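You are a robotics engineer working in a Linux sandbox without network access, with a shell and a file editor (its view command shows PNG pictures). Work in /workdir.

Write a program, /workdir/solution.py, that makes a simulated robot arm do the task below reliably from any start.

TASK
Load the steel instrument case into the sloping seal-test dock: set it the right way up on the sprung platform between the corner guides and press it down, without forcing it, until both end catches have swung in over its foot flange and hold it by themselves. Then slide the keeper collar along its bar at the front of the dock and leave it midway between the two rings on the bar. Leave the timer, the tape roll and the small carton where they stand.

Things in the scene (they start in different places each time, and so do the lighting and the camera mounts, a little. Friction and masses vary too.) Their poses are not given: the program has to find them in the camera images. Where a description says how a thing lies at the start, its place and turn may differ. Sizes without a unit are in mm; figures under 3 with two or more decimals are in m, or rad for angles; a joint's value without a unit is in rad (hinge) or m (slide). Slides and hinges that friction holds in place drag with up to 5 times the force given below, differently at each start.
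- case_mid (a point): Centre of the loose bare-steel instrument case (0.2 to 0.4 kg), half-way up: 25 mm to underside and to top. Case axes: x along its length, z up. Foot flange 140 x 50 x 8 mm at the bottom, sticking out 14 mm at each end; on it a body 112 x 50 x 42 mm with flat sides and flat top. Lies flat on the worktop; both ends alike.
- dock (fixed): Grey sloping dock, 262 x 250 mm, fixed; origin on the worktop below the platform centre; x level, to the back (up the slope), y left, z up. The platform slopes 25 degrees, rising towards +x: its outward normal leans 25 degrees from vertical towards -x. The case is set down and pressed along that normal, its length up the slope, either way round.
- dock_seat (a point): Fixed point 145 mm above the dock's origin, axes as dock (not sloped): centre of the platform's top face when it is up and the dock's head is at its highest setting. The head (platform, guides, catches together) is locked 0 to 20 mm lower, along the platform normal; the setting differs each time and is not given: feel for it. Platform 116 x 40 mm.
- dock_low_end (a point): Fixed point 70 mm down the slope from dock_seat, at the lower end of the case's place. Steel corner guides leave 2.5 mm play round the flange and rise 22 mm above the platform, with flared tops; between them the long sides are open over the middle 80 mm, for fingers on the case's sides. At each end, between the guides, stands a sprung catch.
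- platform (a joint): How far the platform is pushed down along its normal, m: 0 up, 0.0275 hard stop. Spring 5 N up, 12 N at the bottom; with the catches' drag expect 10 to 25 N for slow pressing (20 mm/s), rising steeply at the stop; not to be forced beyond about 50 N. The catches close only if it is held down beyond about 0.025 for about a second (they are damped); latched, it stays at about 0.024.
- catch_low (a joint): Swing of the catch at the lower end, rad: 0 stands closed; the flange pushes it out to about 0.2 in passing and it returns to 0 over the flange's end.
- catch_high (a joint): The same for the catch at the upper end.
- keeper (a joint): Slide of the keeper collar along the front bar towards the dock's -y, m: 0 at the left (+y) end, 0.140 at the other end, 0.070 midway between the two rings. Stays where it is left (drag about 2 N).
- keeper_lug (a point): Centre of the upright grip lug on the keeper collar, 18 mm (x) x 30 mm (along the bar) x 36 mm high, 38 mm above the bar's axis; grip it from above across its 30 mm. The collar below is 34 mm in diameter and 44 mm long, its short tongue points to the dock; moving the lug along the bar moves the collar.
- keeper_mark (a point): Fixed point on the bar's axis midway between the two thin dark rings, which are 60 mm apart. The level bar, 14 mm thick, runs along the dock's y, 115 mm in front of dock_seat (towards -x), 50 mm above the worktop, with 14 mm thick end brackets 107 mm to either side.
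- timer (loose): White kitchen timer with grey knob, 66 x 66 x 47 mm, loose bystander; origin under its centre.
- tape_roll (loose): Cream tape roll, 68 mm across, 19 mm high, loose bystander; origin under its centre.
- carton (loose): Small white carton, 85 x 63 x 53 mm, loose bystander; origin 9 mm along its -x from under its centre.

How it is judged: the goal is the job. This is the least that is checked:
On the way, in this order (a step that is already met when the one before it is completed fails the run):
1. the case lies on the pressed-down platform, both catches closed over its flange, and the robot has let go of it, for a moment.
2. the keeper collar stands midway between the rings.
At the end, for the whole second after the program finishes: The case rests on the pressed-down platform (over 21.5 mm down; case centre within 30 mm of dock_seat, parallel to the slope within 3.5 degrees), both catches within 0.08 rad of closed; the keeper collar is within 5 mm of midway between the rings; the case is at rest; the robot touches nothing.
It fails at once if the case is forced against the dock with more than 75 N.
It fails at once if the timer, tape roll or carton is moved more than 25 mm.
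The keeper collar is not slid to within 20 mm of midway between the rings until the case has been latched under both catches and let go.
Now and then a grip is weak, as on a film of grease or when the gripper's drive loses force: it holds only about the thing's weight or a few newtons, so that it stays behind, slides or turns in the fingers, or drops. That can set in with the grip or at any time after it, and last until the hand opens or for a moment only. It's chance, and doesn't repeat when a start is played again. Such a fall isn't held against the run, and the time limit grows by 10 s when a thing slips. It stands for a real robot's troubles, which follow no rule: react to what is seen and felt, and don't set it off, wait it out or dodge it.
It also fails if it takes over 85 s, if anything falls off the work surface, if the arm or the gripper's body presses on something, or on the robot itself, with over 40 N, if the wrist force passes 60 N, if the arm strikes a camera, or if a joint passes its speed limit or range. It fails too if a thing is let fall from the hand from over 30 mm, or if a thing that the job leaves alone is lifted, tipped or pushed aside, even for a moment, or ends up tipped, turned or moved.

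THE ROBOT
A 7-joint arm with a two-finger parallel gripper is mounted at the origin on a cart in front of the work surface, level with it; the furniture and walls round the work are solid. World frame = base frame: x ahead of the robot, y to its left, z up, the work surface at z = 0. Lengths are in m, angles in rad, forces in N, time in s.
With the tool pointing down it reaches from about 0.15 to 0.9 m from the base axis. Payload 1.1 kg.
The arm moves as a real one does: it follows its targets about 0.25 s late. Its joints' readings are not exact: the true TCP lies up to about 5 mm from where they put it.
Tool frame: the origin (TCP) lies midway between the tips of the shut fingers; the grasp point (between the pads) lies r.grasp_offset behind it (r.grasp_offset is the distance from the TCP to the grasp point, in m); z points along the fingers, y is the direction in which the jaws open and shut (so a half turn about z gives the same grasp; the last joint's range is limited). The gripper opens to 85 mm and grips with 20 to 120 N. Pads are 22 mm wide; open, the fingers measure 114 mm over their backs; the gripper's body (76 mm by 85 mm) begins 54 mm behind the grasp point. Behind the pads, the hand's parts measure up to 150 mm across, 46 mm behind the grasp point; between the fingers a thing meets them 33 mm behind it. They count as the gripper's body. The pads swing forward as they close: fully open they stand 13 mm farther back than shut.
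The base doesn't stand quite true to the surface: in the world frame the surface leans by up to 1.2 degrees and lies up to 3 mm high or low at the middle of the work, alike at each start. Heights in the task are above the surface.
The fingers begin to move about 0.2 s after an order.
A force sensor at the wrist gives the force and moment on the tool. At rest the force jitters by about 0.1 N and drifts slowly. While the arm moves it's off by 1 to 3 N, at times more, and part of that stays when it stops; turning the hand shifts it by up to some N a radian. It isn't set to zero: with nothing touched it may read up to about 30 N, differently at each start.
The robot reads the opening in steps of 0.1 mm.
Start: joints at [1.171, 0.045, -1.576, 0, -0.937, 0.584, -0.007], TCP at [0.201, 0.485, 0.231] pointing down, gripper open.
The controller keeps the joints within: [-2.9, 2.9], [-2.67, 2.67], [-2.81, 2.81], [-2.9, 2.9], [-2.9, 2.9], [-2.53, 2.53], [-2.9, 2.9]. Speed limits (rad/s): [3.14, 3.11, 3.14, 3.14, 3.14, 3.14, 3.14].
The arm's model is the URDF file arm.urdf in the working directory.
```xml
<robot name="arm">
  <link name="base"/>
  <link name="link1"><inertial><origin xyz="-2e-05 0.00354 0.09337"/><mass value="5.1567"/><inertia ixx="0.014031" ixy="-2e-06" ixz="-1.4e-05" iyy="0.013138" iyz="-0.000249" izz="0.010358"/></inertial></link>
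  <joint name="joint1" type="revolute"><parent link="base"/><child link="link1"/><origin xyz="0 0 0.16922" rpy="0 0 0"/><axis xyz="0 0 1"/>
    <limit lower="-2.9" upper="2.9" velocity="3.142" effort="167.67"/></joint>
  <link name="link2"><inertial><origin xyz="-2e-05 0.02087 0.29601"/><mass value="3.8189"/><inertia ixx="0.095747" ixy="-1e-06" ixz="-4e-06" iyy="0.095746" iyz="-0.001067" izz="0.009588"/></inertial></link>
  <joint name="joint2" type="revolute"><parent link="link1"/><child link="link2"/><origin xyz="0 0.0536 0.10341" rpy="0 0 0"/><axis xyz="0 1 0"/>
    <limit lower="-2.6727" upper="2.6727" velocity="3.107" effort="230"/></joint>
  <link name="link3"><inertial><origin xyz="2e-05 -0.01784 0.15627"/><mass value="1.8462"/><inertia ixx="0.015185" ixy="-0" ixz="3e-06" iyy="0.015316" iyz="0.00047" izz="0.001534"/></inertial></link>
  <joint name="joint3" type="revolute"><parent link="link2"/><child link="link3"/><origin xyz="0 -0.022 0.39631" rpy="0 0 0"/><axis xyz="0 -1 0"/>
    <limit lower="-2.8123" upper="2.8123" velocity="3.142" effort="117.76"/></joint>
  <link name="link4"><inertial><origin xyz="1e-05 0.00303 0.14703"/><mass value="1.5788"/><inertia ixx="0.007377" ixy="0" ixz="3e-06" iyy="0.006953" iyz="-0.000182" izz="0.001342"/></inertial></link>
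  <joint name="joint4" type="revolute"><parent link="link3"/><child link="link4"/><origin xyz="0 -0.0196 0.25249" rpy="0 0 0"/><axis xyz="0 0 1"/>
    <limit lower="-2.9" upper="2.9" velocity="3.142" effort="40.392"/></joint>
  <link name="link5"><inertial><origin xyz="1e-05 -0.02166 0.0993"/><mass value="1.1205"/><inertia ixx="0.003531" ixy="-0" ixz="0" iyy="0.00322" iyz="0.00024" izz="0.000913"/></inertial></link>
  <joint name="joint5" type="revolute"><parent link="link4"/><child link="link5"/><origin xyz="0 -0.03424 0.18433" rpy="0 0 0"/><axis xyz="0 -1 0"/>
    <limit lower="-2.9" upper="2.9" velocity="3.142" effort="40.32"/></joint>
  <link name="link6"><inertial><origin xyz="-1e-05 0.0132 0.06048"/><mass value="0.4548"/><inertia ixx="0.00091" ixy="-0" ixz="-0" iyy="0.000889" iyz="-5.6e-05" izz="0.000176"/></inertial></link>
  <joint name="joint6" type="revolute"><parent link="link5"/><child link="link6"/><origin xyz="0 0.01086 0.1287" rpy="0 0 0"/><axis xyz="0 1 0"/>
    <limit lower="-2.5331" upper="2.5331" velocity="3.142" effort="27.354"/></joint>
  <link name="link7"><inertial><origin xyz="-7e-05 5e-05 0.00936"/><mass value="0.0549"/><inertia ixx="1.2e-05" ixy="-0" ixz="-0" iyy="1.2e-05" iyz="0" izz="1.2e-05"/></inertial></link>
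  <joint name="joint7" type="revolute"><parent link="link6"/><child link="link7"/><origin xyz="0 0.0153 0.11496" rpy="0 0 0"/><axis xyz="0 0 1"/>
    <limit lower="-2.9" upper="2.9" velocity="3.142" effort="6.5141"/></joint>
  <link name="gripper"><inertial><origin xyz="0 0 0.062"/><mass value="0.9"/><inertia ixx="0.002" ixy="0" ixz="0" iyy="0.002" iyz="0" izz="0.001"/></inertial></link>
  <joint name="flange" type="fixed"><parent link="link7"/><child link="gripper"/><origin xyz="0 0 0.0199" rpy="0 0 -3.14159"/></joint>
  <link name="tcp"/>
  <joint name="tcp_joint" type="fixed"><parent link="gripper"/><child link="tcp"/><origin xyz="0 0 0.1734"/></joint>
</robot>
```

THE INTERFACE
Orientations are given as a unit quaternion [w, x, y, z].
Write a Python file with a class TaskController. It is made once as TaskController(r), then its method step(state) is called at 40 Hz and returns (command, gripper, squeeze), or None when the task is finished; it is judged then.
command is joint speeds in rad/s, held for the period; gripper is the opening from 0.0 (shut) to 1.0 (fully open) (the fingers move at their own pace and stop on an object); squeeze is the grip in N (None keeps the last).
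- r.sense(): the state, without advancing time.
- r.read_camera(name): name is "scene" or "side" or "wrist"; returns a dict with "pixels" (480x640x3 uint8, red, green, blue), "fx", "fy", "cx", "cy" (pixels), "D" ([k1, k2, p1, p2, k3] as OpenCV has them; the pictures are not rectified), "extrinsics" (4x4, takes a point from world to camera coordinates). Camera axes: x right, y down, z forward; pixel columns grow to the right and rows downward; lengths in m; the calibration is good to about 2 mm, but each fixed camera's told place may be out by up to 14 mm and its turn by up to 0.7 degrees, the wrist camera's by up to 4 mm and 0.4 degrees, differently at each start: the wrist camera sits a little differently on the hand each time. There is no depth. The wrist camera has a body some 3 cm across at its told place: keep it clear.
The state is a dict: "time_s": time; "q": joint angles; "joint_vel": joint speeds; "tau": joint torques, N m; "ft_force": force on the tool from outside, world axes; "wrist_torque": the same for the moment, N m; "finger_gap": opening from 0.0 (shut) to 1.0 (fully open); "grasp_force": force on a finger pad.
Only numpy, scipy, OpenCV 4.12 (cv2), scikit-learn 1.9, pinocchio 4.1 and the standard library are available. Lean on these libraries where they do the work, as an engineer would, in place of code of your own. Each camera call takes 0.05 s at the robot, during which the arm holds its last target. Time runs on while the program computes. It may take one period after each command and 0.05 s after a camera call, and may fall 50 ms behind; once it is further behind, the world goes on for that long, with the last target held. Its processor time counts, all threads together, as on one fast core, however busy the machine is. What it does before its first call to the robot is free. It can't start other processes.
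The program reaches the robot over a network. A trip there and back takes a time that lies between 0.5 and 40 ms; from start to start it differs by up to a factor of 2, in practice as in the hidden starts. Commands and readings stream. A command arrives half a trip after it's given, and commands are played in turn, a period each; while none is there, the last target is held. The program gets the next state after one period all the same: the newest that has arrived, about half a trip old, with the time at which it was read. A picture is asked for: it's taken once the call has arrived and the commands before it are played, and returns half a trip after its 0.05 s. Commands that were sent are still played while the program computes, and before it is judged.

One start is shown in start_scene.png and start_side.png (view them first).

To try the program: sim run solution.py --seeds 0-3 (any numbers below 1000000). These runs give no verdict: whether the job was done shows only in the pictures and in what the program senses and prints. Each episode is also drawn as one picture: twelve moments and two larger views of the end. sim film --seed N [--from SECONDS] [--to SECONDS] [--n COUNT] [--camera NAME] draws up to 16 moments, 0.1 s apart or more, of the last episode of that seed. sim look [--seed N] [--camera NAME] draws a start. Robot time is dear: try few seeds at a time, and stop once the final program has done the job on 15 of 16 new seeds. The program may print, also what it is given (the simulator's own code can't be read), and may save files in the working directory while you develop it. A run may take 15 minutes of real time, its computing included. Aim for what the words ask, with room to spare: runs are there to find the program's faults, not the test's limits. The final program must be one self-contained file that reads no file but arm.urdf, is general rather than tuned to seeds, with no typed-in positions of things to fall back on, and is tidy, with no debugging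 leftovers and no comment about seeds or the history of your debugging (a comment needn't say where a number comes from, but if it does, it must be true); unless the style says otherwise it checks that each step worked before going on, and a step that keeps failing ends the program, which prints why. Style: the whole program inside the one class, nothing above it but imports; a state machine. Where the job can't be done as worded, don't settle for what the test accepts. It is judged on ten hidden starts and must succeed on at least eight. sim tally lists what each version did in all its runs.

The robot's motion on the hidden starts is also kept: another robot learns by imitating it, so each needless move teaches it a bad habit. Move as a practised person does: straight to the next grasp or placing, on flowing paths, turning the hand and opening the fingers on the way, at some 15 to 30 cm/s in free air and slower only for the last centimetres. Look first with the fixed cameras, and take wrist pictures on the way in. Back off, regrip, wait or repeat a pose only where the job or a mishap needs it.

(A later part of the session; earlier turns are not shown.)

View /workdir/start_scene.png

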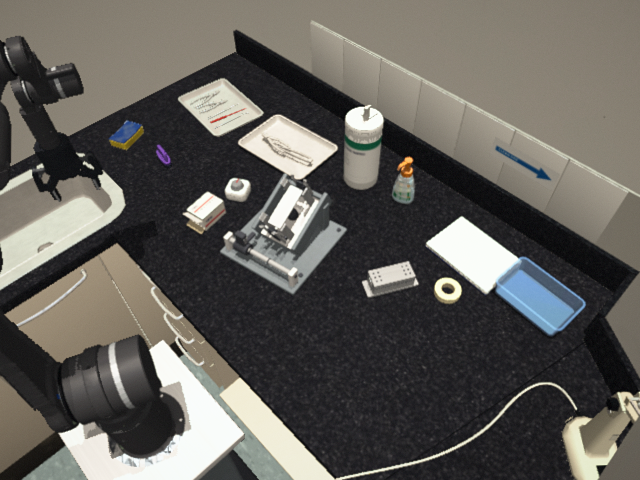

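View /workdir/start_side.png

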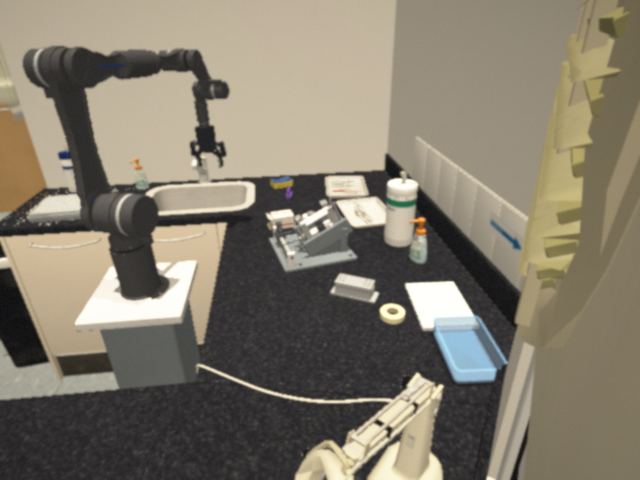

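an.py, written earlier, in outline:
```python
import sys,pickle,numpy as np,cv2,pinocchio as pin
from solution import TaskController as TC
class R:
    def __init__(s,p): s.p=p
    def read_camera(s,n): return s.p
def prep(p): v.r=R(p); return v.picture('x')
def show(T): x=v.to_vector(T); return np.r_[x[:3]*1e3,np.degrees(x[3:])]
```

```bash
cd /workdir; cat > pr.py <<'E'
from an import *
L,F,M=pickle.load(open(f'd/r_{sys.argv[1]}.pkl','rb')); t0,t1=map(float,sys.argv[2:4])
D=[f['out'] for f in F if len(f['out']['shape']['tones'])>5 and f['t']<t0+.01 and f['out']['match']>.65 and f['others']][-1]
C=[f for f in F if len(f['out']['shape']['tones'])<5 and f['t']<t0+.01 and f['out']['match']>.65][-1]; held=np.linalg.inv(C['others'][0]['T'])@C['out']['T']
S=D['T']@v.seat; l0=[l for l in L if l['st']['time_s']>t0][0]; print('head',D['slides'])
for l in L[::int(sys.argv[4]) if len(sys.argv)>4 else 1]:
    if t0<l['st']['time_s']<t1:
        g=lambda x:show(np.linalg.inv(S)@v.pose(x[:3],*x[3:])@held@v.pose((0,0,-.025)))
        print('%.2f'%l['st']['time_s'],g(l['hand']),g(l['target'])[:3],(l['st']['ft_force']-l0['st']['ft_force'])@S[:3,:3],100*(l['st']['wrist_torque']-l0['st']['wrist_torque'])@S[:3,:3],'%.1f %.1f'%(l['st']['finger_gap']*85,l['st']['grasp_force']))
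E
python pr.py 2 7.4 9.3 2; python an.py 1 f;  python pr.py 1 11.8 17 3
```

View /workdir/m.png

View /workdir/pics/film_7_4.png

```text
head [-0.   0.1]
7.42 [ 1.   0.4 25.  -0.  -0.1  0. ] [ 0.  -0.  12.5] [0. 0. 0.] [0. 0. 0.] 48.9 75.7
7.47 [ 1.   0.7 22.9  0.  -0.1  0.1] [ 0.   0.  10.5] [0.3 0.3 0.2] [-0.1 -0.1  0.7] 48.9 75.7
7.53 [ 0.9  1.  20.8  0.1 -0.1  0.1] [ 0.  -0.   8.5] [0.6 0.7 0.3] [ 1.4 -0.8  0.8] 48.9 75.7
7.58 [ 0.8  1.3 18.7  0.1 -0.1  0.1] [ 0.  -0.   6.5] [0.6 0.5 0.3] [1.2 0.1 0.3] 48.9 75.7
7.62 [ 0.8  1.5 16.7  0.1 -0.1  0.1] [ 0.  -0.   4.5] [0.3 0.5 0.2] [1.  0.6 0.4] 48.9 75.7
7.67 [ 0.7  1.5 14.6  0.1 -0.1  0.1] [0.  0.  2.5] [0.4 0.4 0.1] [1.1 0.5 0.9] 48.9 75.7
7.72 [ 0.7  1.3 12.5  0.1 -0.1  0.1] [0.  0.  0.5] [-0.1  0.3 -0.3] [1.7 0.8 0.7] 48.9 75.7
7.78 [ 0.7  1.1 10.4  0.1 -0.1  0.1] [ 0.  -0.  -1.5] [-0.2  0.8  0. ] [0.2 0.6 0.3] 48.9 75.7
7.83 [ 0.8  0.9  8.4  0.1 -0.1  0.1] [ 0.  -0.  -3.5] [-0.1  0.2  0.4] [ 0.  -0.2  0.2] 48.9 75.7
7.88 [ 0.7  0.7  6.3  0.  -0.1  0. ] [ 0.  -0.  -5.5] [0.  0.2 0.3] [ 0.6 -0.6  0.1] 48.9 75.7
7.92 [ 0.8  0.5  4.3  0.  -0.1  0. ] [ 0.  0. -7.] [0.1 0.4 0.4] [ 0.8 -0.3  0.9] 48.9 75.7
7.97 [ 0.8  0.4  2.3  0.  -0.1  0. ] [ 0. -0. -8.] [0.  0.4 0.4] [-0.1 -0.6  0. ] 48.9 75.7
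8.03 [ 0.8  0.3  0.3  0.  -0.1  0. ] [ 0. -0. -9.] [0.2 0.5 0.3] [0.3 0.5 1.4] 48.9 75.7
8.07 [ 0.8  0.3 -1.7  0.  -0.1  0. ] [  0.   0. -10.] [0.1 0.8 0.6] [-0.3 -0.1  1. ] 48.9 75.7
8.12 [ 0.8  0.2 -3.4 -0.  -0.1  0. ] [  0.  -0. -11.] [0.5 0.7 0.4] [-0.3 -0.6 -0. ] 48.9 75.7
8.18 [ 0.5  0.1 -5.  -0.  -0.   0. ] [  0.  -0. -12.] [-0.7  0.4  0.9] [ 0.6 10.3 -0. ] 48.9 75.6
8.22 [ 0.3  0.1 -6.2 -0.  -0.  -0. ] [  0.  -0. -13.] [-0.8  0.2  5.3] [ 4.1 32.   1.1] 48.9 76.1
8.28 [ 0.3  0.  -7.2 -0.   0.  -0. ] [  0.  -0. -14.] [-2.6  0.4  8.2] [ 5.8 53.2 -0.4] 48.9 76.3
8.32 [-0.  -0.  -8.1 -0.   0.1 -0. ] [ -0.  -0. -15.] [-4.   0.6 11.6] [ 9.5 73.7 -1.5] 48.9 76.7
8.38 [-0.4 -0.1 -9.  -0.   0.1 -0. ] [ -0.   0. -16.] [-5.5  0.5 13.2] [ 8.8 91.2 -1.3] 48.9 76.8
8.43 [-0.9 -0.1 -9.9 -0.   0.2 -0.1] [ -0.1   0.  -17. ] [-6.3  0.3 15. ] [ 11.5 108.7  -1.1] 48.9 77.1
8.47 [ -1.4  -0.2 -10.9  -0.    0.3  -0.1] [ -0.2  -0.  -18. ] [-7.3  0.3 16.6] [ 11.4 119.3  -0.7] 48.9 77.3
8.53 [ -2.   -0.3 -11.9  -0.    0.3  -0.1] [ -0.3  -0.  -19. ] [-8.7  0.5 18.1] [ 13.8 130.1  -1.4] 48.9 77.5
8.64 [ -3.3  -0.5 -14.2  -0.    0.5  -0.1] [ -0.6  -0.1 -20.1] [-11.4   0.3  21.7] [ 15.5 155.9  -0.4] 48.9 77.9
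8.69 [ -3.3  -0.4 -15.   -0.1   0.5  -0.1] [ -0.8  -0.1 -21.1] [-12.   -0.4  27.5] [ -1.2 148.5  -6.2] 48.9 78.6
8.74 [ -3.4  -0.4 -15.4  -0.1   0.5  -0.1] [ -0.9  -0.1 -21.6] [-12.9  -0.1  31.6] [ -0.9 158.2  -6.2] 48.9 79.1
8.79 [ -3.4  -0.5 -15.8  -0.1   0.5  -0.1] [ -1.2  -0.1 -21.4] [-13.8  -0.1  35.1] [  4.4 171.9  -6.6] 48.9 79.7
8.84 [ -3.4  -0.5 -16.2  -0.1   0.5  -0.1] [ -1.4  -0.1 -20.7] [-15.6   0.   41.1] [  7.6 179.9  -7.3] 48.9 80.1
8.89 [ -3.5  -0.5 -16.6  -0.1   0.5  -0.1] [ -1.6  -0.1 -19.4] [-16.1  -0.3  43. ] [ -2.7 183.4  -9.2] 48.9 80.4
8.94 [ -3.5  -0.5 -16.8  -0.1   0.6  -0.1] [ -3.5  -0.4 -15.4] [-16.9  -0.6  45.5] [ -7.1 183.7  -7.1] 48.9 80.7
8.99 [ -3.5  -0.4 -16.8  -0.1   0.5  -0.1] [ -3.5  -0.4 -12.3] [-17.   -0.7  44.8] [-11.6 185.1  -4.2] 48.9 80.8
9.04 [ -3.5  -0.4 -16.8  -0.1   0.6  -0.1] [-3.5 -0.4 -7.7] [-16.7  -0.8  44.3] [-11.1 183.6  -3.4] 48.9 80.8
9.09 [ -3.5  -0.4 -16.8  -0.1   0.6  -0.1] [-3.4 -0.4 -3.3] [-16.7  -0.9  44. ] [-10.9 183.7  -3.9] 48.9 80.8
9.14 [ -3.5  -0.5 -16.7  -0.1   0.5  -0.1] [-3.4 -0.4  0.4] [-12.8   0.5  24.2] [ 16.6 124.4  -3.9] 48.9 79.0
9.19 [ -3.3  -0.5 -15.9  -0.1   0.5  -0.1] [-3.4 -0.3  3.5] [-9.6  2.8 11.4] [ 56.8 116.6  -1.2] 48.9 77.4
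9.24 [ -3.2  -0.9 -14.2  -0.1   0.5  -0.1] [-3.4 -0.3  5.9] [-6.2  2.4  7.9] [46.4 74.5  5.3] 48.9 77.0
9.29 [ -2.9  -1.3 -11.7  -0.1   0.4  -0.2] [-3.4 -0.3  7.5] [-1.9  0.4  5.1] [12.  16.7  3.9] 48.9 76.6
survey@0.0 reach_case@0.2 grip_case@4.2 carry@4.7 put_back@5.5 find_case@7.2 reach_case@8.5 grip_case@9.4 carry@9.8 press@12.6 reach_keeper@16.7 slide_keeper@18.5 check_keeper@20.2 
0.0 dock [597.  113.    0.2  26.    0.    0.1] [-9.1 68.6] m0.95 s1.6 cpu11 
0.0 dock [583.9 100.8   0.6 -64.    0.   -0. ] [-11.1  70.1] m0.59 s1.1 cpu11 
0.0 dock [633.3 125.3   0.1 -64.2  -0.    0. ] [-5.7 70.8] m0.49 s0.1 cpu11 
0.0 case [ 464.6 -201.7   24.9   -6.2   -0.     0. ]  m0.99 s12.0 cpu8 
0.0 case [477.1 371.7  25.2  40.1   0.    0. ]  m0.39 s3.1 cpu7 
0.0 case [622.3 361.7  24.5  88.5  -0.    0. ]  m0.34 s3.5 cpu8 
2.1 dock [597.2 103.4   4.9  24.7   0.1   0.4] [-9.1 69.4] m0.92 s1.6 cpu15 
2.1 case [ 459.7 -206.5   25.6   -6.7   -0.     0. ]  m1.00 s0.0 cpu11 inhand [ -15.8 -335.6 -226.9  -29.     0.1   -0. ] indock [-282.8 -223.8   -4.1  -33.9   20.8  -13.9]
3.0 dock [600.1 104.7   5.   24.7   0.1   0.4] [-9.1 69.5] m0.96 s0.5 cpu7 
3.0 case [ 462.7 -205.7   26.5   -7.4    0.3    0.3]  m0.99 s11.9 cpu23 inhand [  45.   -98.4 -182.    -3.2    0.2    0.3] indock [-282.5 -224.2   -3.   -34.7   20.9  -13.9]
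3.3 dock [601.  105.1   5.2  24.7   0.1   0.5] [-9.1 69.5] m1.00 s1.0 cpu8 
3.3 case [ 463.7 -205.3   27.2   -7.4    0.3    0.8]  m1.00 s12.0 cpu12 inhand [  19.6  -32.9 -133.9   -0.8    0.1    0.8] indock [-281.2 -224.3   -2.9  -34.7   20.9  -13.4]
3.6 dock [600.1 104.7   5.   24.7   0.1   0.4] [-9.1 69.5] m0.00 s0.0 cpu0 
3.6 case [ 464.1 -205.4   27.3   -7.4    0.2    0.9]  m0.96 s11.0 cpu8 inhand [  2.   -4.1 -77.3  -0.1   0.2   0.5] indock [-280.9 -224.5   -3.   -34.7   20.9  -13.4]
4.7 case [ 464.2 -205.8   26.7   -7.3    0.5    0.8]  m0.87 s5.2 cpu11 inhand [-1.2  0.1 10.5  0.1  0.5  0. ] indock [-281.2 -225.    -3.5  -34.7   21.2  -13.4]
4.7 dock [600.1 104.7   5.   24.7   0.1   0.4] [-9.1 69.5] m0.00 s0.0 cpu0 
5.2 case [ 460.9 -204.3   52.6   -7.3    0.7    1. ]  m0.89 s5.5 cpu16 inhand [-1.   0.1 10.5  0.   0.2  0. ] indock [-272.4 -222.    21.1  -34.7   21.4  -13.3]
5.2 dock [600.1 104.7   5.   24.7   0.1   0.4] [-9.1 69.5] m0.00 s0.0 cpu0 
5.5 case [ 465.1 -201.4  110.1   -5.6   -1.6    1. ]  m0.88 s5.2 cpu15 inhand [-1.1  0.2  3.9 -0.  -0.1  0.2] indock [-243.7 -220.7   71.1  -32.4   19.6  -12.4]
5.5 dock [601.1 105.1   5.2  24.8   0.1   0.5] [-9.1 69.5] m1.00 s0.0 cpu7 
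8.5 dock [600.1 104.7   5.   24.7   0.1   0.4] [-9.1 69.5] m0.00 s0.0 cpu0 
8.5 case [ 388.9 -195.5   27.4   -7.7   -0.6    1.2]  m0.59 s5.9 cpu8 inhand [-77.6   0.2 -39.6  -0.3  -0.8   0.6] indock [-339.2 -184.1   23.9  -34.7   20.   -13. ]
8.5 case [ 390.4 -196.8   80.5   -5.3   74.     2.1]  m0.67 s5.8 cpu7 inhand [-76.1  -0.3  13.5  -0.1  73.8  -0.2] indock [-316.  -185.5   71.8 -142.4   76.2 -112.2]
8.5 case [ 465.1 -205.7   26.9  172.6   -0.3   -0.9]  m0.97 s11.6 cpu10 inhand [ -0.6  -0.2 -39.8 179.9  -0.1  -0.3] indock [-280.3 -225.3   -3.6  145.3  -21.    13.4]
8.5 case [ 412.2 -199.1    6.4  174.   -74.2   -1.1]  m0.33 s5.8 cpu5 inhand [-53.9  -0.6 -60.5 179.1 -74.    1.2] indock [-330.1 -197.3   -3.3   37.2  -76.   112.9]
8.5 case [ 465.1 -205.7   26.9   -7.4    0.3    0.9]  m0.97 s11.6 cpu8 inhand [ -0.6  -0.2 -39.8  -0.1   0.1   0.3] indock [-280.3 -225.3   -3.6  -34.7   21.   -13.4]
8.5 case [ 459.3 -206.6   35.8   -6.7   15.5   -1.9]  m0.42 s6.6 cpu7 inhand [ -6.4  -1.7 -30.9   0.4  15.3  -2.5] indock [-281.7 -223.6    6.9  -38.5   35.8  -18. ]
8.5 case [ 543.3 -215.8   28.3  172.5    1.2   -1.1]  m0.62 s5.8 cpu7 inhand [ 78.2  -0.3 -38.1 179.8   1.4  -0.4] indock [-219.  -267.2  -30.2  145.6  -19.5   13.1]
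8.5 case [ 523.6 -217.3    8.2  170.9  -30.3    6.7]  m0.36 s5.6 cpu7 inhand [ 59.   -4.5 -58.3 177.8 -30.1   7.4] indock [-244.3 -260.5  -40.7  132.2  -49.2   28.3]
8.6 dock [600.1 104.7   5.   24.7   0.1   0.4] [-9.1 69.5] m0.00 s0.0 cpu4 
8.6 case [ 465.2 -205.7   26.9   -7.4    0.3    0.9]  m0.97 s11.6 cpu12 inhand [ -0.5  -0.3 -40.2  -0.1   0.1   0.3] indock [-280.3 -225.3   -3.6  -34.7   20.9  -13.4]
9.8 case [ 465.3 -206.2   26.7   -7.4    0.6    0.9]  m0.91 s5.9 cpu12 inhand [-1.   0.2 10.8 -0.   0.4  0. ] indock [-280.4 -225.8   -3.8  -34.8   21.2  -13.4]
9.8 dock [600.1 104.7   5.   24.7   0.1   0.4] [-9.1 69.5] m0.00 s0.0 cpu0 
10.3 case [ 462.2 -204.5   52.6   -7.3    0.7    1.1]  m0.87 s5.4 cpu11 inhand [-0.9  0.1 10.8  0.   0.2  0.1] indock [-271.4 -222.8   20.6  -34.7   21.4  -13.1]
10.3 dock [600.1 104.7   5.   24.7   0.1   0.4] [-9.1 69.5] m0.00 s0.0 cpu0 
10.6 case [ 466.3 -201.8  116.7   -5.5   -1.     0.9]  m0.91 s5.8 cpu15 inhand [-1.   0.2 10.8 -0.   0.4  0.1] indock [-240.1 -221.5   76.7  -32.4   20.1  -12.6]
10.6 dock [601.  105.    5.2  24.8   0.1   0.4] [-9.1 69.5] m0.94 s0.0 cpu7 
11.7 case [527.7  -6.4 264.3  22.3 -23.1   0.3]  m1.00 s6.0 cpu15 inhand [-1.1  0.1 10.4  0.   0.4 -0.1] indock [-53.7 -68.6 151.6  -2.1   1.8  -1.1]
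11.7 dock [597.  106.7   7.1  24.9  -0.    1.1] [-7.9 70.3] m0.92 s2.0 cpu11 
12.1 case [549.5  53.7 255.1  24.4 -24.9   0.7]  m0.94 s6.0 cpu11 inhand [-1.1  0.  10.7  0.1  0.6 -0.1] indock [-15.4 -23.5 121.5  -0.    0.1  -0.5]
12.1 dock [596.2 106.9   7.   24.9  -0.1   1.1] [-7.7 70.3] m0.97 s2.5 cpu8 
12.4 case [567.5  84.  230.1  24.5 -25.4   0.9]  m0.95 s6.0 cpu19 inhand [-1.  -0.1 10.6  0.1  0.4 -0.2] indock [ 0.9 -4.3 85.9  0.1 -0.3 -0.3]
12.4 dock [595.9 107.    7.1  24.9  -0.1   1.2] [-7.7 70.3] m1.00 s1.5 cpu16 
14.0 case [594.1 102.3 162.   24.3 -25.    1.4]  m0.93 s6.0 cpu20 inhand [-1.1  0.  10.5  0.1  0.5 -0.1] indock [ 1.1 -0.3 10.5  0.   0.1  0.1]
14.0 dock [596.  106.9   7.   24.9  -0.1   1.2] [-7.7 70.3] m0.94 s0.1 cpu11 
17.2 dock [595.9 106.8   7.1  24.9  -0.1   1.2] [-7.6 70.3] m1.00 s0.4 cpu12 
17.2 case [600.3 105.6 146.4  24.3 -24.9   1.3]  m1.00 s9.4 cpu15 inhand [  0.2  -2.5 -12.6   0.1   0.6  -0.3] indock [ 0.9 -0.1 -6.6 -0.1  0.2  0. ]
17.9 dock [596.4 105.5   6.7  24.9  -0.1   1.1] [-7.6 70.1] m0.95 s1.9 cpu7 
17.9 case [600.7 104.6 146.   24.3 -24.9   1.3]  m1.00 s6.0 cpu8 inhand [ 97.3 -64.2 -38.3   0.1 -12.   -0.1] indock [ 1.   0.  -6.7 -0.   0.2  0.1]
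21.3 dock [597.1 105.4   6.6  24.8  -0.1   1.1] [-7.7  0.3] m0.85 s2.0 cpu11 
21.3 case [601.4 104.7 146.4  24.2 -24.9   1.3]  m1.00 s6.0 cpu16 inhand [115.1  -0.5 -15.   -0.2 -13.2   0.2] indock [ 1.3  0.2 -6.4 -0.1  0.2  0.1]
head [-0.   0.1]
11.85 [-36.4 -51.9 116.2  -0.8   0.8  -1.4] [-12.1 -16.8  85.3] [ 0.9  0.6 -0.4] [ 5.8 -5.1  0.3] 48.8 74.5
11.93 [-27.4 -40.6 109.5  -0.3   0.4  -1. ] [-6.6 -9.1 75.7] [1.  0.3 0.6] [4.  2.5 1. ] 48.8 74.5
12.00 [-20.5 -31.  102.9  -0.2   0.1  -0.7] [-2.7 -3.6 65.4] [0.5 0.5 0.2] [2.3 3.5 0.4] 48.8 74.5
12.14 [-10.2 -16.2  87.6  -0.1  -0.1  -0.3] [-0.7 -0.4 55.1] [0.7 0.1 1.2] [2.2 5.2 0.4] 48.8 74.5
12.22 [ -5.7 -10.6  78.9  -0.   -0.2  -0.2] [-0.3  0.5 45.6] [0.1 0.2 1.1] [2.6 3.4 1.7] 48.8 74.6
12.29 [-2.4 -7.  71.2  0.  -0.2 -0.2] [-0.5  0.5 37.4] [0.2 0.5 1.6] [ 0.1  2.9 -0.8] 48.8 74.5
12.37 [-0.1 -4.4 62.9  0.  -0.3 -0.1] [-0.6  0.5 30.6] [0.3 0.2 0.6] [-0.5  2.1  0.6] 48.8 74.6
12.51 [-0.3 -1.6 46.3 -0.  -0.2 -0. ] [-0.8  0.6 25.4] [0.2 0.  0.2] [-1.5  5.   1.2] 48.8 74.6
12.58 [-1.  -1.  39.8 -0.  -0.1  0. ] [-0.9  0.7 22.5] [-0.3  0.2 -0.1] [-1.3  8.   2. ] 48.8 74.6
12.66 [-0.9 -1.1 34.7 -0.  -0.1 -0. ] [-1.   0.7 19.5] [ 0.1 -0.   0.8] [-3.   6.9  1.8] 48.8 74.6
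12.73 [-0.8 -1.2 30.2 -0.  -0.1 -0. ] [-1.   0.7 16.5] [ 0.3 -0.   0.2] [-4.8  6.4  1.7] 48.8 74.6
12.81 [-0.7 -0.8 26.4 -0.1 -0.   0. ] [-1.   0.8 13.5] [ 0.1 -0.   0.7] [-2.6  6.2  1.5] 48.8 74.6
12.88 [-0.4 -0.3 22.9 -0.2 -0.1  0.1] [-1.   0.8 10.5] [ 0.2 -0.1  0.2] [-3.2  6.4  1.3] 48.8 74.6
12.96 [-0.3 -0.1 19.7 -0.1 -0.1  0.1] [-1.   0.8  7.5] [ 0.4 -0.2  0.4] [-2.3  5.7  0.7] 48.8 74.6
13.03 [-0.3  0.1 16.5 -0.1 -0.1  0.2] [-1.   0.8  4.5] [ 0.3 -0.2  0.7] [-2.2  6.1  1.7] 48.8 74.6
13.11 [-0.2  0.2 13.4 -0.1 -0.1  0.2] [-1.   0.8  1.5] [-0.1 -0.1  0.6] [-2.5  5.1  0.9] 48.8 74.6
13.18 [-0.2  0.3 10.4 -0.1 -0.1  0.2] [-1.   0.8 -1.5] [-0.  -0.   0.4] [-2.6  6.2  1.2] 48.8 74.6
13.26 [-0.2  0.4  7.3 -0.1 -0.1  0.2] [-1.   0.8 -4.5] [-0.7 -0.3  0.5] [-3.1  6.1  1.2] 48.8 74.6
13.33 [-0.2  0.5  4.3 -0.1 -0.1  0.2] [-1.   0.8 -7.5] [-0.1 -0.1  1.2] [-2.4  5.   0.7] 48.8 74.6
13.41 [-0.2  0.5  1.2 -0.1 -0.1  0.2] [-1.   0.8 -9. ] [ 0.  -0.3  0.8] [-3.   6.1  1.3] 48.8 74.6
13.48 [-0.3  0.5 -1.8 -0.1 -0.1  0.2] [ -1.    0.8 -10.5] [ 0.4 -0.3  0.4] [-3.2  5.3  1.7] 48.8 74.6
13.56 [-0.3  0.6 -4.4 -0.1 -0.1  0.2] [ -1.    0.8 -12. ] [-0.5 -0.2 -0. ] [-3.9  5.4  1.3] 48.8 74.6
13.63 [-0.4  0.6 -6.7 -0.1 -0.   0.2] [ -1.    0.8 -13.5] [-0.6 -0.3  1.1] [-4.  15.3  2.1] 48.8 74.5
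13.71 [-0.6  0.6 -8.3 -0.1 -0.   0.2] [ -1.    0.8 -15. ] [-1.   0.3  5.7] [-0.2 38.3 -0.5] 48.8 75.1
13.78 [-0.4  0.5 -9.7 -0.1 -0.   0.2] [ -1.    0.8 -16.5] [-1.2 -0.1  7.5] [-6.2 48.4  0.9] 48.8 75.2
13.86 [  0.    0.4 -11.1  -0.1  -0.1   0.2] [ -1.    0.8 -18. ] [-1.4 -0.2  7.6] [-9.4 53.1 -0.4] 48.9 75.2
13.93 [  0.2   0.4 -12.7  -0.1  -0.1   0.2] [ -1.    0.8 -19.5] [-1.2  0.1  8.2] [-9.3 53.5 -0.2] 48.9 75.3
14.07 [  0.2   0.4 -15.8  -0.1  -0.1   0.2] [ -0.8   0.5 -21. ] [-1.3  0.3  9.7] [-12.3  51.7   0.4] 48.9 75.5
14.15 [  0.3   0.3 -17.1  -0.1  -0.1   0.2] [ -0.8   0.5 -22.5] [-1.   0.1  9.9] [-11.5  51.    1.1] 48.9 75.5
14.22 [  0.3   0.4 -18.3  -0.1  -0.1   0.2] [ -0.8   0.5 -24. ] [-0.7 -0.1 10.2] [-8.4 53.1 -0.6] 48.9 75.6
14.30 [  0.2   0.4 -19.5  -0.1  -0.2   0.1] [ -0.8   0.5 -25.5] [-0.5  0.3 10.6] [-7.2 56.5 -1.2] 48.9 75.6
14.38 [  0.3   0.4 -20.8  -0.1  -0.2   0.1] [ -0.8   0.5 -27. ] [-0.4  0.7 11.4] [ 0.3 56.5 -3.9] 48.9 75.6
14.45 [  0.2   0.4 -22.2  -0.1  -0.2   0.1] [ -0.8   0.5 -28.5] [-0.9  0.5 10.6] [-1.4 54.5 -1.4] 48.9 75.7
14.53 [  0.3   0.4 -23.7  -0.1  -0.2   0.1] [ -0.8   0.5 -30. ] [-0.   0.7  9.1] [-1.7 51.6 -0.5] 48.9 75.6
14.60 [  0.3   0.4 -25.3  -0.1  -0.3   0.1] [ -0.8   0.5 -31.5] [-0.1  0.4  9.7] [ 1.  49.3 -0.5] 48.9 75.6
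14.68 [  0.3   0.4 -26.8  -0.1  -0.2   0.1] [ -0.8   0.5 -33. ] [-0.1  0.5  9.9] [ 3.2 48.1 -1.3] 48.9 75.6
14.75 [  0.3   0.4 -28.3  -0.1  -0.2   0.1] [ -0.8   0.5 -34.5] [ 0.4  1.3 10.4] [ 6.3 48.5 -2.3] 48.9 75.6
14.82 [  0.3   0.4 -29.8  -0.1  -0.2   0.1] [ -0.8   0.5 -35.6] [ 0.1  0.7 10.5] [ 0.7 50.  -0.9] 48.9 75.6
14.90 [  0.3   0.3 -31.2  -0.1  -0.2   0.1] [ -0.8   0.5 -35.9] [-0.1  0.6 11.1] [ 3.3 50.4 -1.2] 48.9 75.6
14.97 [  0.3   0.3 -32.6  -0.1  -0.2   0.1] [ -0.8   0.5 -36.2] [ 0.1  0.9 10.9] [ 2.3 51.8 -1.1] 48.9 75.6
15.05 [  0.3   0.3 -33.7  -0.1  -0.2   0.1] [ -0.8   0.5 -36.5] [-0.2  0.6 11.3] [ 3.  52.5 -0.7] 48.9 75.6
15.12 [  0.3   0.3 -34.5  -0.1  -0.2   0.1] [ -0.8   0.5 -36.9] [ 0.2  0.6 11.4] [ 1.8 52.7 -0.7] 48.9 75.6
15.20 [  0.3   0.3 -34.8  -0.1  -0.2   0.1] [ -0.8   0.5 -37. ] [-1.3  1.1 23.4] [ 8.3 81.  -1.3] 48.9 77.0
15.28 [  0.3   0.3 -34.8  -0.1  -0.2   0.1] [ -0.8   0.5 -37. ] [-1.7  1.4 24. ] [13.6 85.9 -1.7] 48.9 77.0
15.35 [  0.3   0.3 -34.8  -0.1  -0.2   0.1] [ -0.8   0.5 -36.9] [-1.9  1.8 28.1] [22.1 90.4 -2.7] 48.9 77.5
15.43 [  0.3   0.3 -34.8  -0.1  -0.2   0.1] [ -0.8   0.5 -36.7] [-2.1  2.1 29.1] [26.  94.2 -2.5] 48.9 77.6
15.50 [  0.3   0.3 -34.8  -0.1  -0.2   0.1] [ -0.8   0.5 -36.4] [-2.3  2.2 29.3] [28.5 97.8 -1.3] 48.9 77.7
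15.57 [  0.3   0.3 -34.8  -0.1  -0.2   0.1] [ -0.8   0.5 -36.2] [-2.3  2.1 29.3] [29.  98.7 -2.2] 48.9 77.7
15.65 [  0.3   0.3 -34.8  -0.1  -0.2   0.1] [ -0.8   0.5 -36. ] [-2.2  2.1 29.3] [28.2 98.1 -2.7] 48.9 77.7
15.72 [  0.3   0.3 -34.8  -0.1  -0.2   0.1] [ -0.8   0.5 -35.7] [-2.4  2.1 29.3] [27.6 99.5 -3. ] 48.9 77.7
15.80 [  0.3   0.3 -34.8  -0.1  -0.2   0.1] [ -0.8   0.5 -35.5] [-2.3  2.1 29.3] [27.7 98.4 -2.5] 48.9 77.7
15.88 [  0.3   0.3 -34.8  -0.1  -0.2   0.1] [ -0.8   0.5 -35.2] [-2.3  2.1 29.2] [26.8 97.9 -2.9] 48.9 77.7
15.95 [  0.3   0.3 -34.8  -0.1  -0.2   0.1] [ -0.8   0.5 -35.3] [-2.3  2.2 29.3] [27.9 99.  -1.8] 48.9 77.7
16.02 [  0.4   0.3 -34.8  -0.1  -0.2   0.1] [ -0.8   0.5 -35.1] [-2.4  2.1 29.3] [27.4 98.7 -3.2] 48.9 77.7
16.10 [  0.3   0.3 -34.8  -0.1  -0.2   0.1] [ -0.8   0.5 -35.1] [-2.2  2.1 29.2] [27.9 98.6 -2.5] 48.9 77.7
16.18 [  0.3   0.3 -34.8  -0.1  -0.2   0.1] [ -0.8   0.5 -35.2] [-2.3  2.1 29.2] [28.1 97.8 -3.1] 48.9 77.7
16.25 [  0.3   0.3 -34.8  -0.1  -0.2   0.1] [ -0.8   0.5 -35.3] [-2.3  2.1 29.3] [27.5 98.8 -2.4] 48.9 77.7
16.32 [  0.4   0.3 -34.8  -0.1  -0.2   0.1] [ -0.8   0.5 -35.1] [-2.4  2.2 29.4] [27.7 98.7 -2.2] 48.9 77.7
16.40 [  0.3   0.3 -34.8  -0.1  -0.2   0.1] [ -0.8   0.5 -35.1] [-2.4  2.1 29.3] [27.8 98.5 -2.7] 48.9 77.7
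16.48 [  0.3   0.3 -34.8  -0.1  -0.2   0.1] [ -0.8   0.5 -33.8] [-2.2  2.2 29.4] [28.6 98.7 -1.9] 48.9 77.7
16.55 [  0.3   0.3 -34.8  -0.1  -0.2   0.1] [ -0.8   0.5 -33.8] [-2.3  2.1 29.3] [28.4 99.4 -3.1] 48.9 77.7
16.62 [  0.3   0.3 -34.8  -0.1  -0.2   0.1] [ -0.8   0.5 -33.8] [-2.3  2.1 29.3] [27.9 99.6 -3.2] 48.9 77.7
16.70 [  0.4   0.1 -35.1  -0.1  -0.3   0. ] [ -0.8   0.5 -33.8] [ 2.2 -0.2  4.7] [ -1.7 -27.4   1.7] 55.9 0.0
16.77 [  0.4   0.1 -35.1  -0.1  -0.3   0. ] [ -0.8   0.5 -31.2] [ 1.5 -0.1  3.8] [ -0.4 -21.9   1.2] 63.7 0.0
16.85 [  0.4   0.1 -35.1  -0.1  -0.3   0. ] [ -0.8   0.5 -24.6] [ 1.7 -0.2  4.1] [ -1.7 -25.    1.4] 64.0 0.0
16.93 [  0.6   0.1 -34.9  -0.1  -0.3   0. ] [ -0.8   0.5 -14.1] [1.5 0.3 3.6] [ -1.8 -21.1   1.2] 64.0 0.0
```

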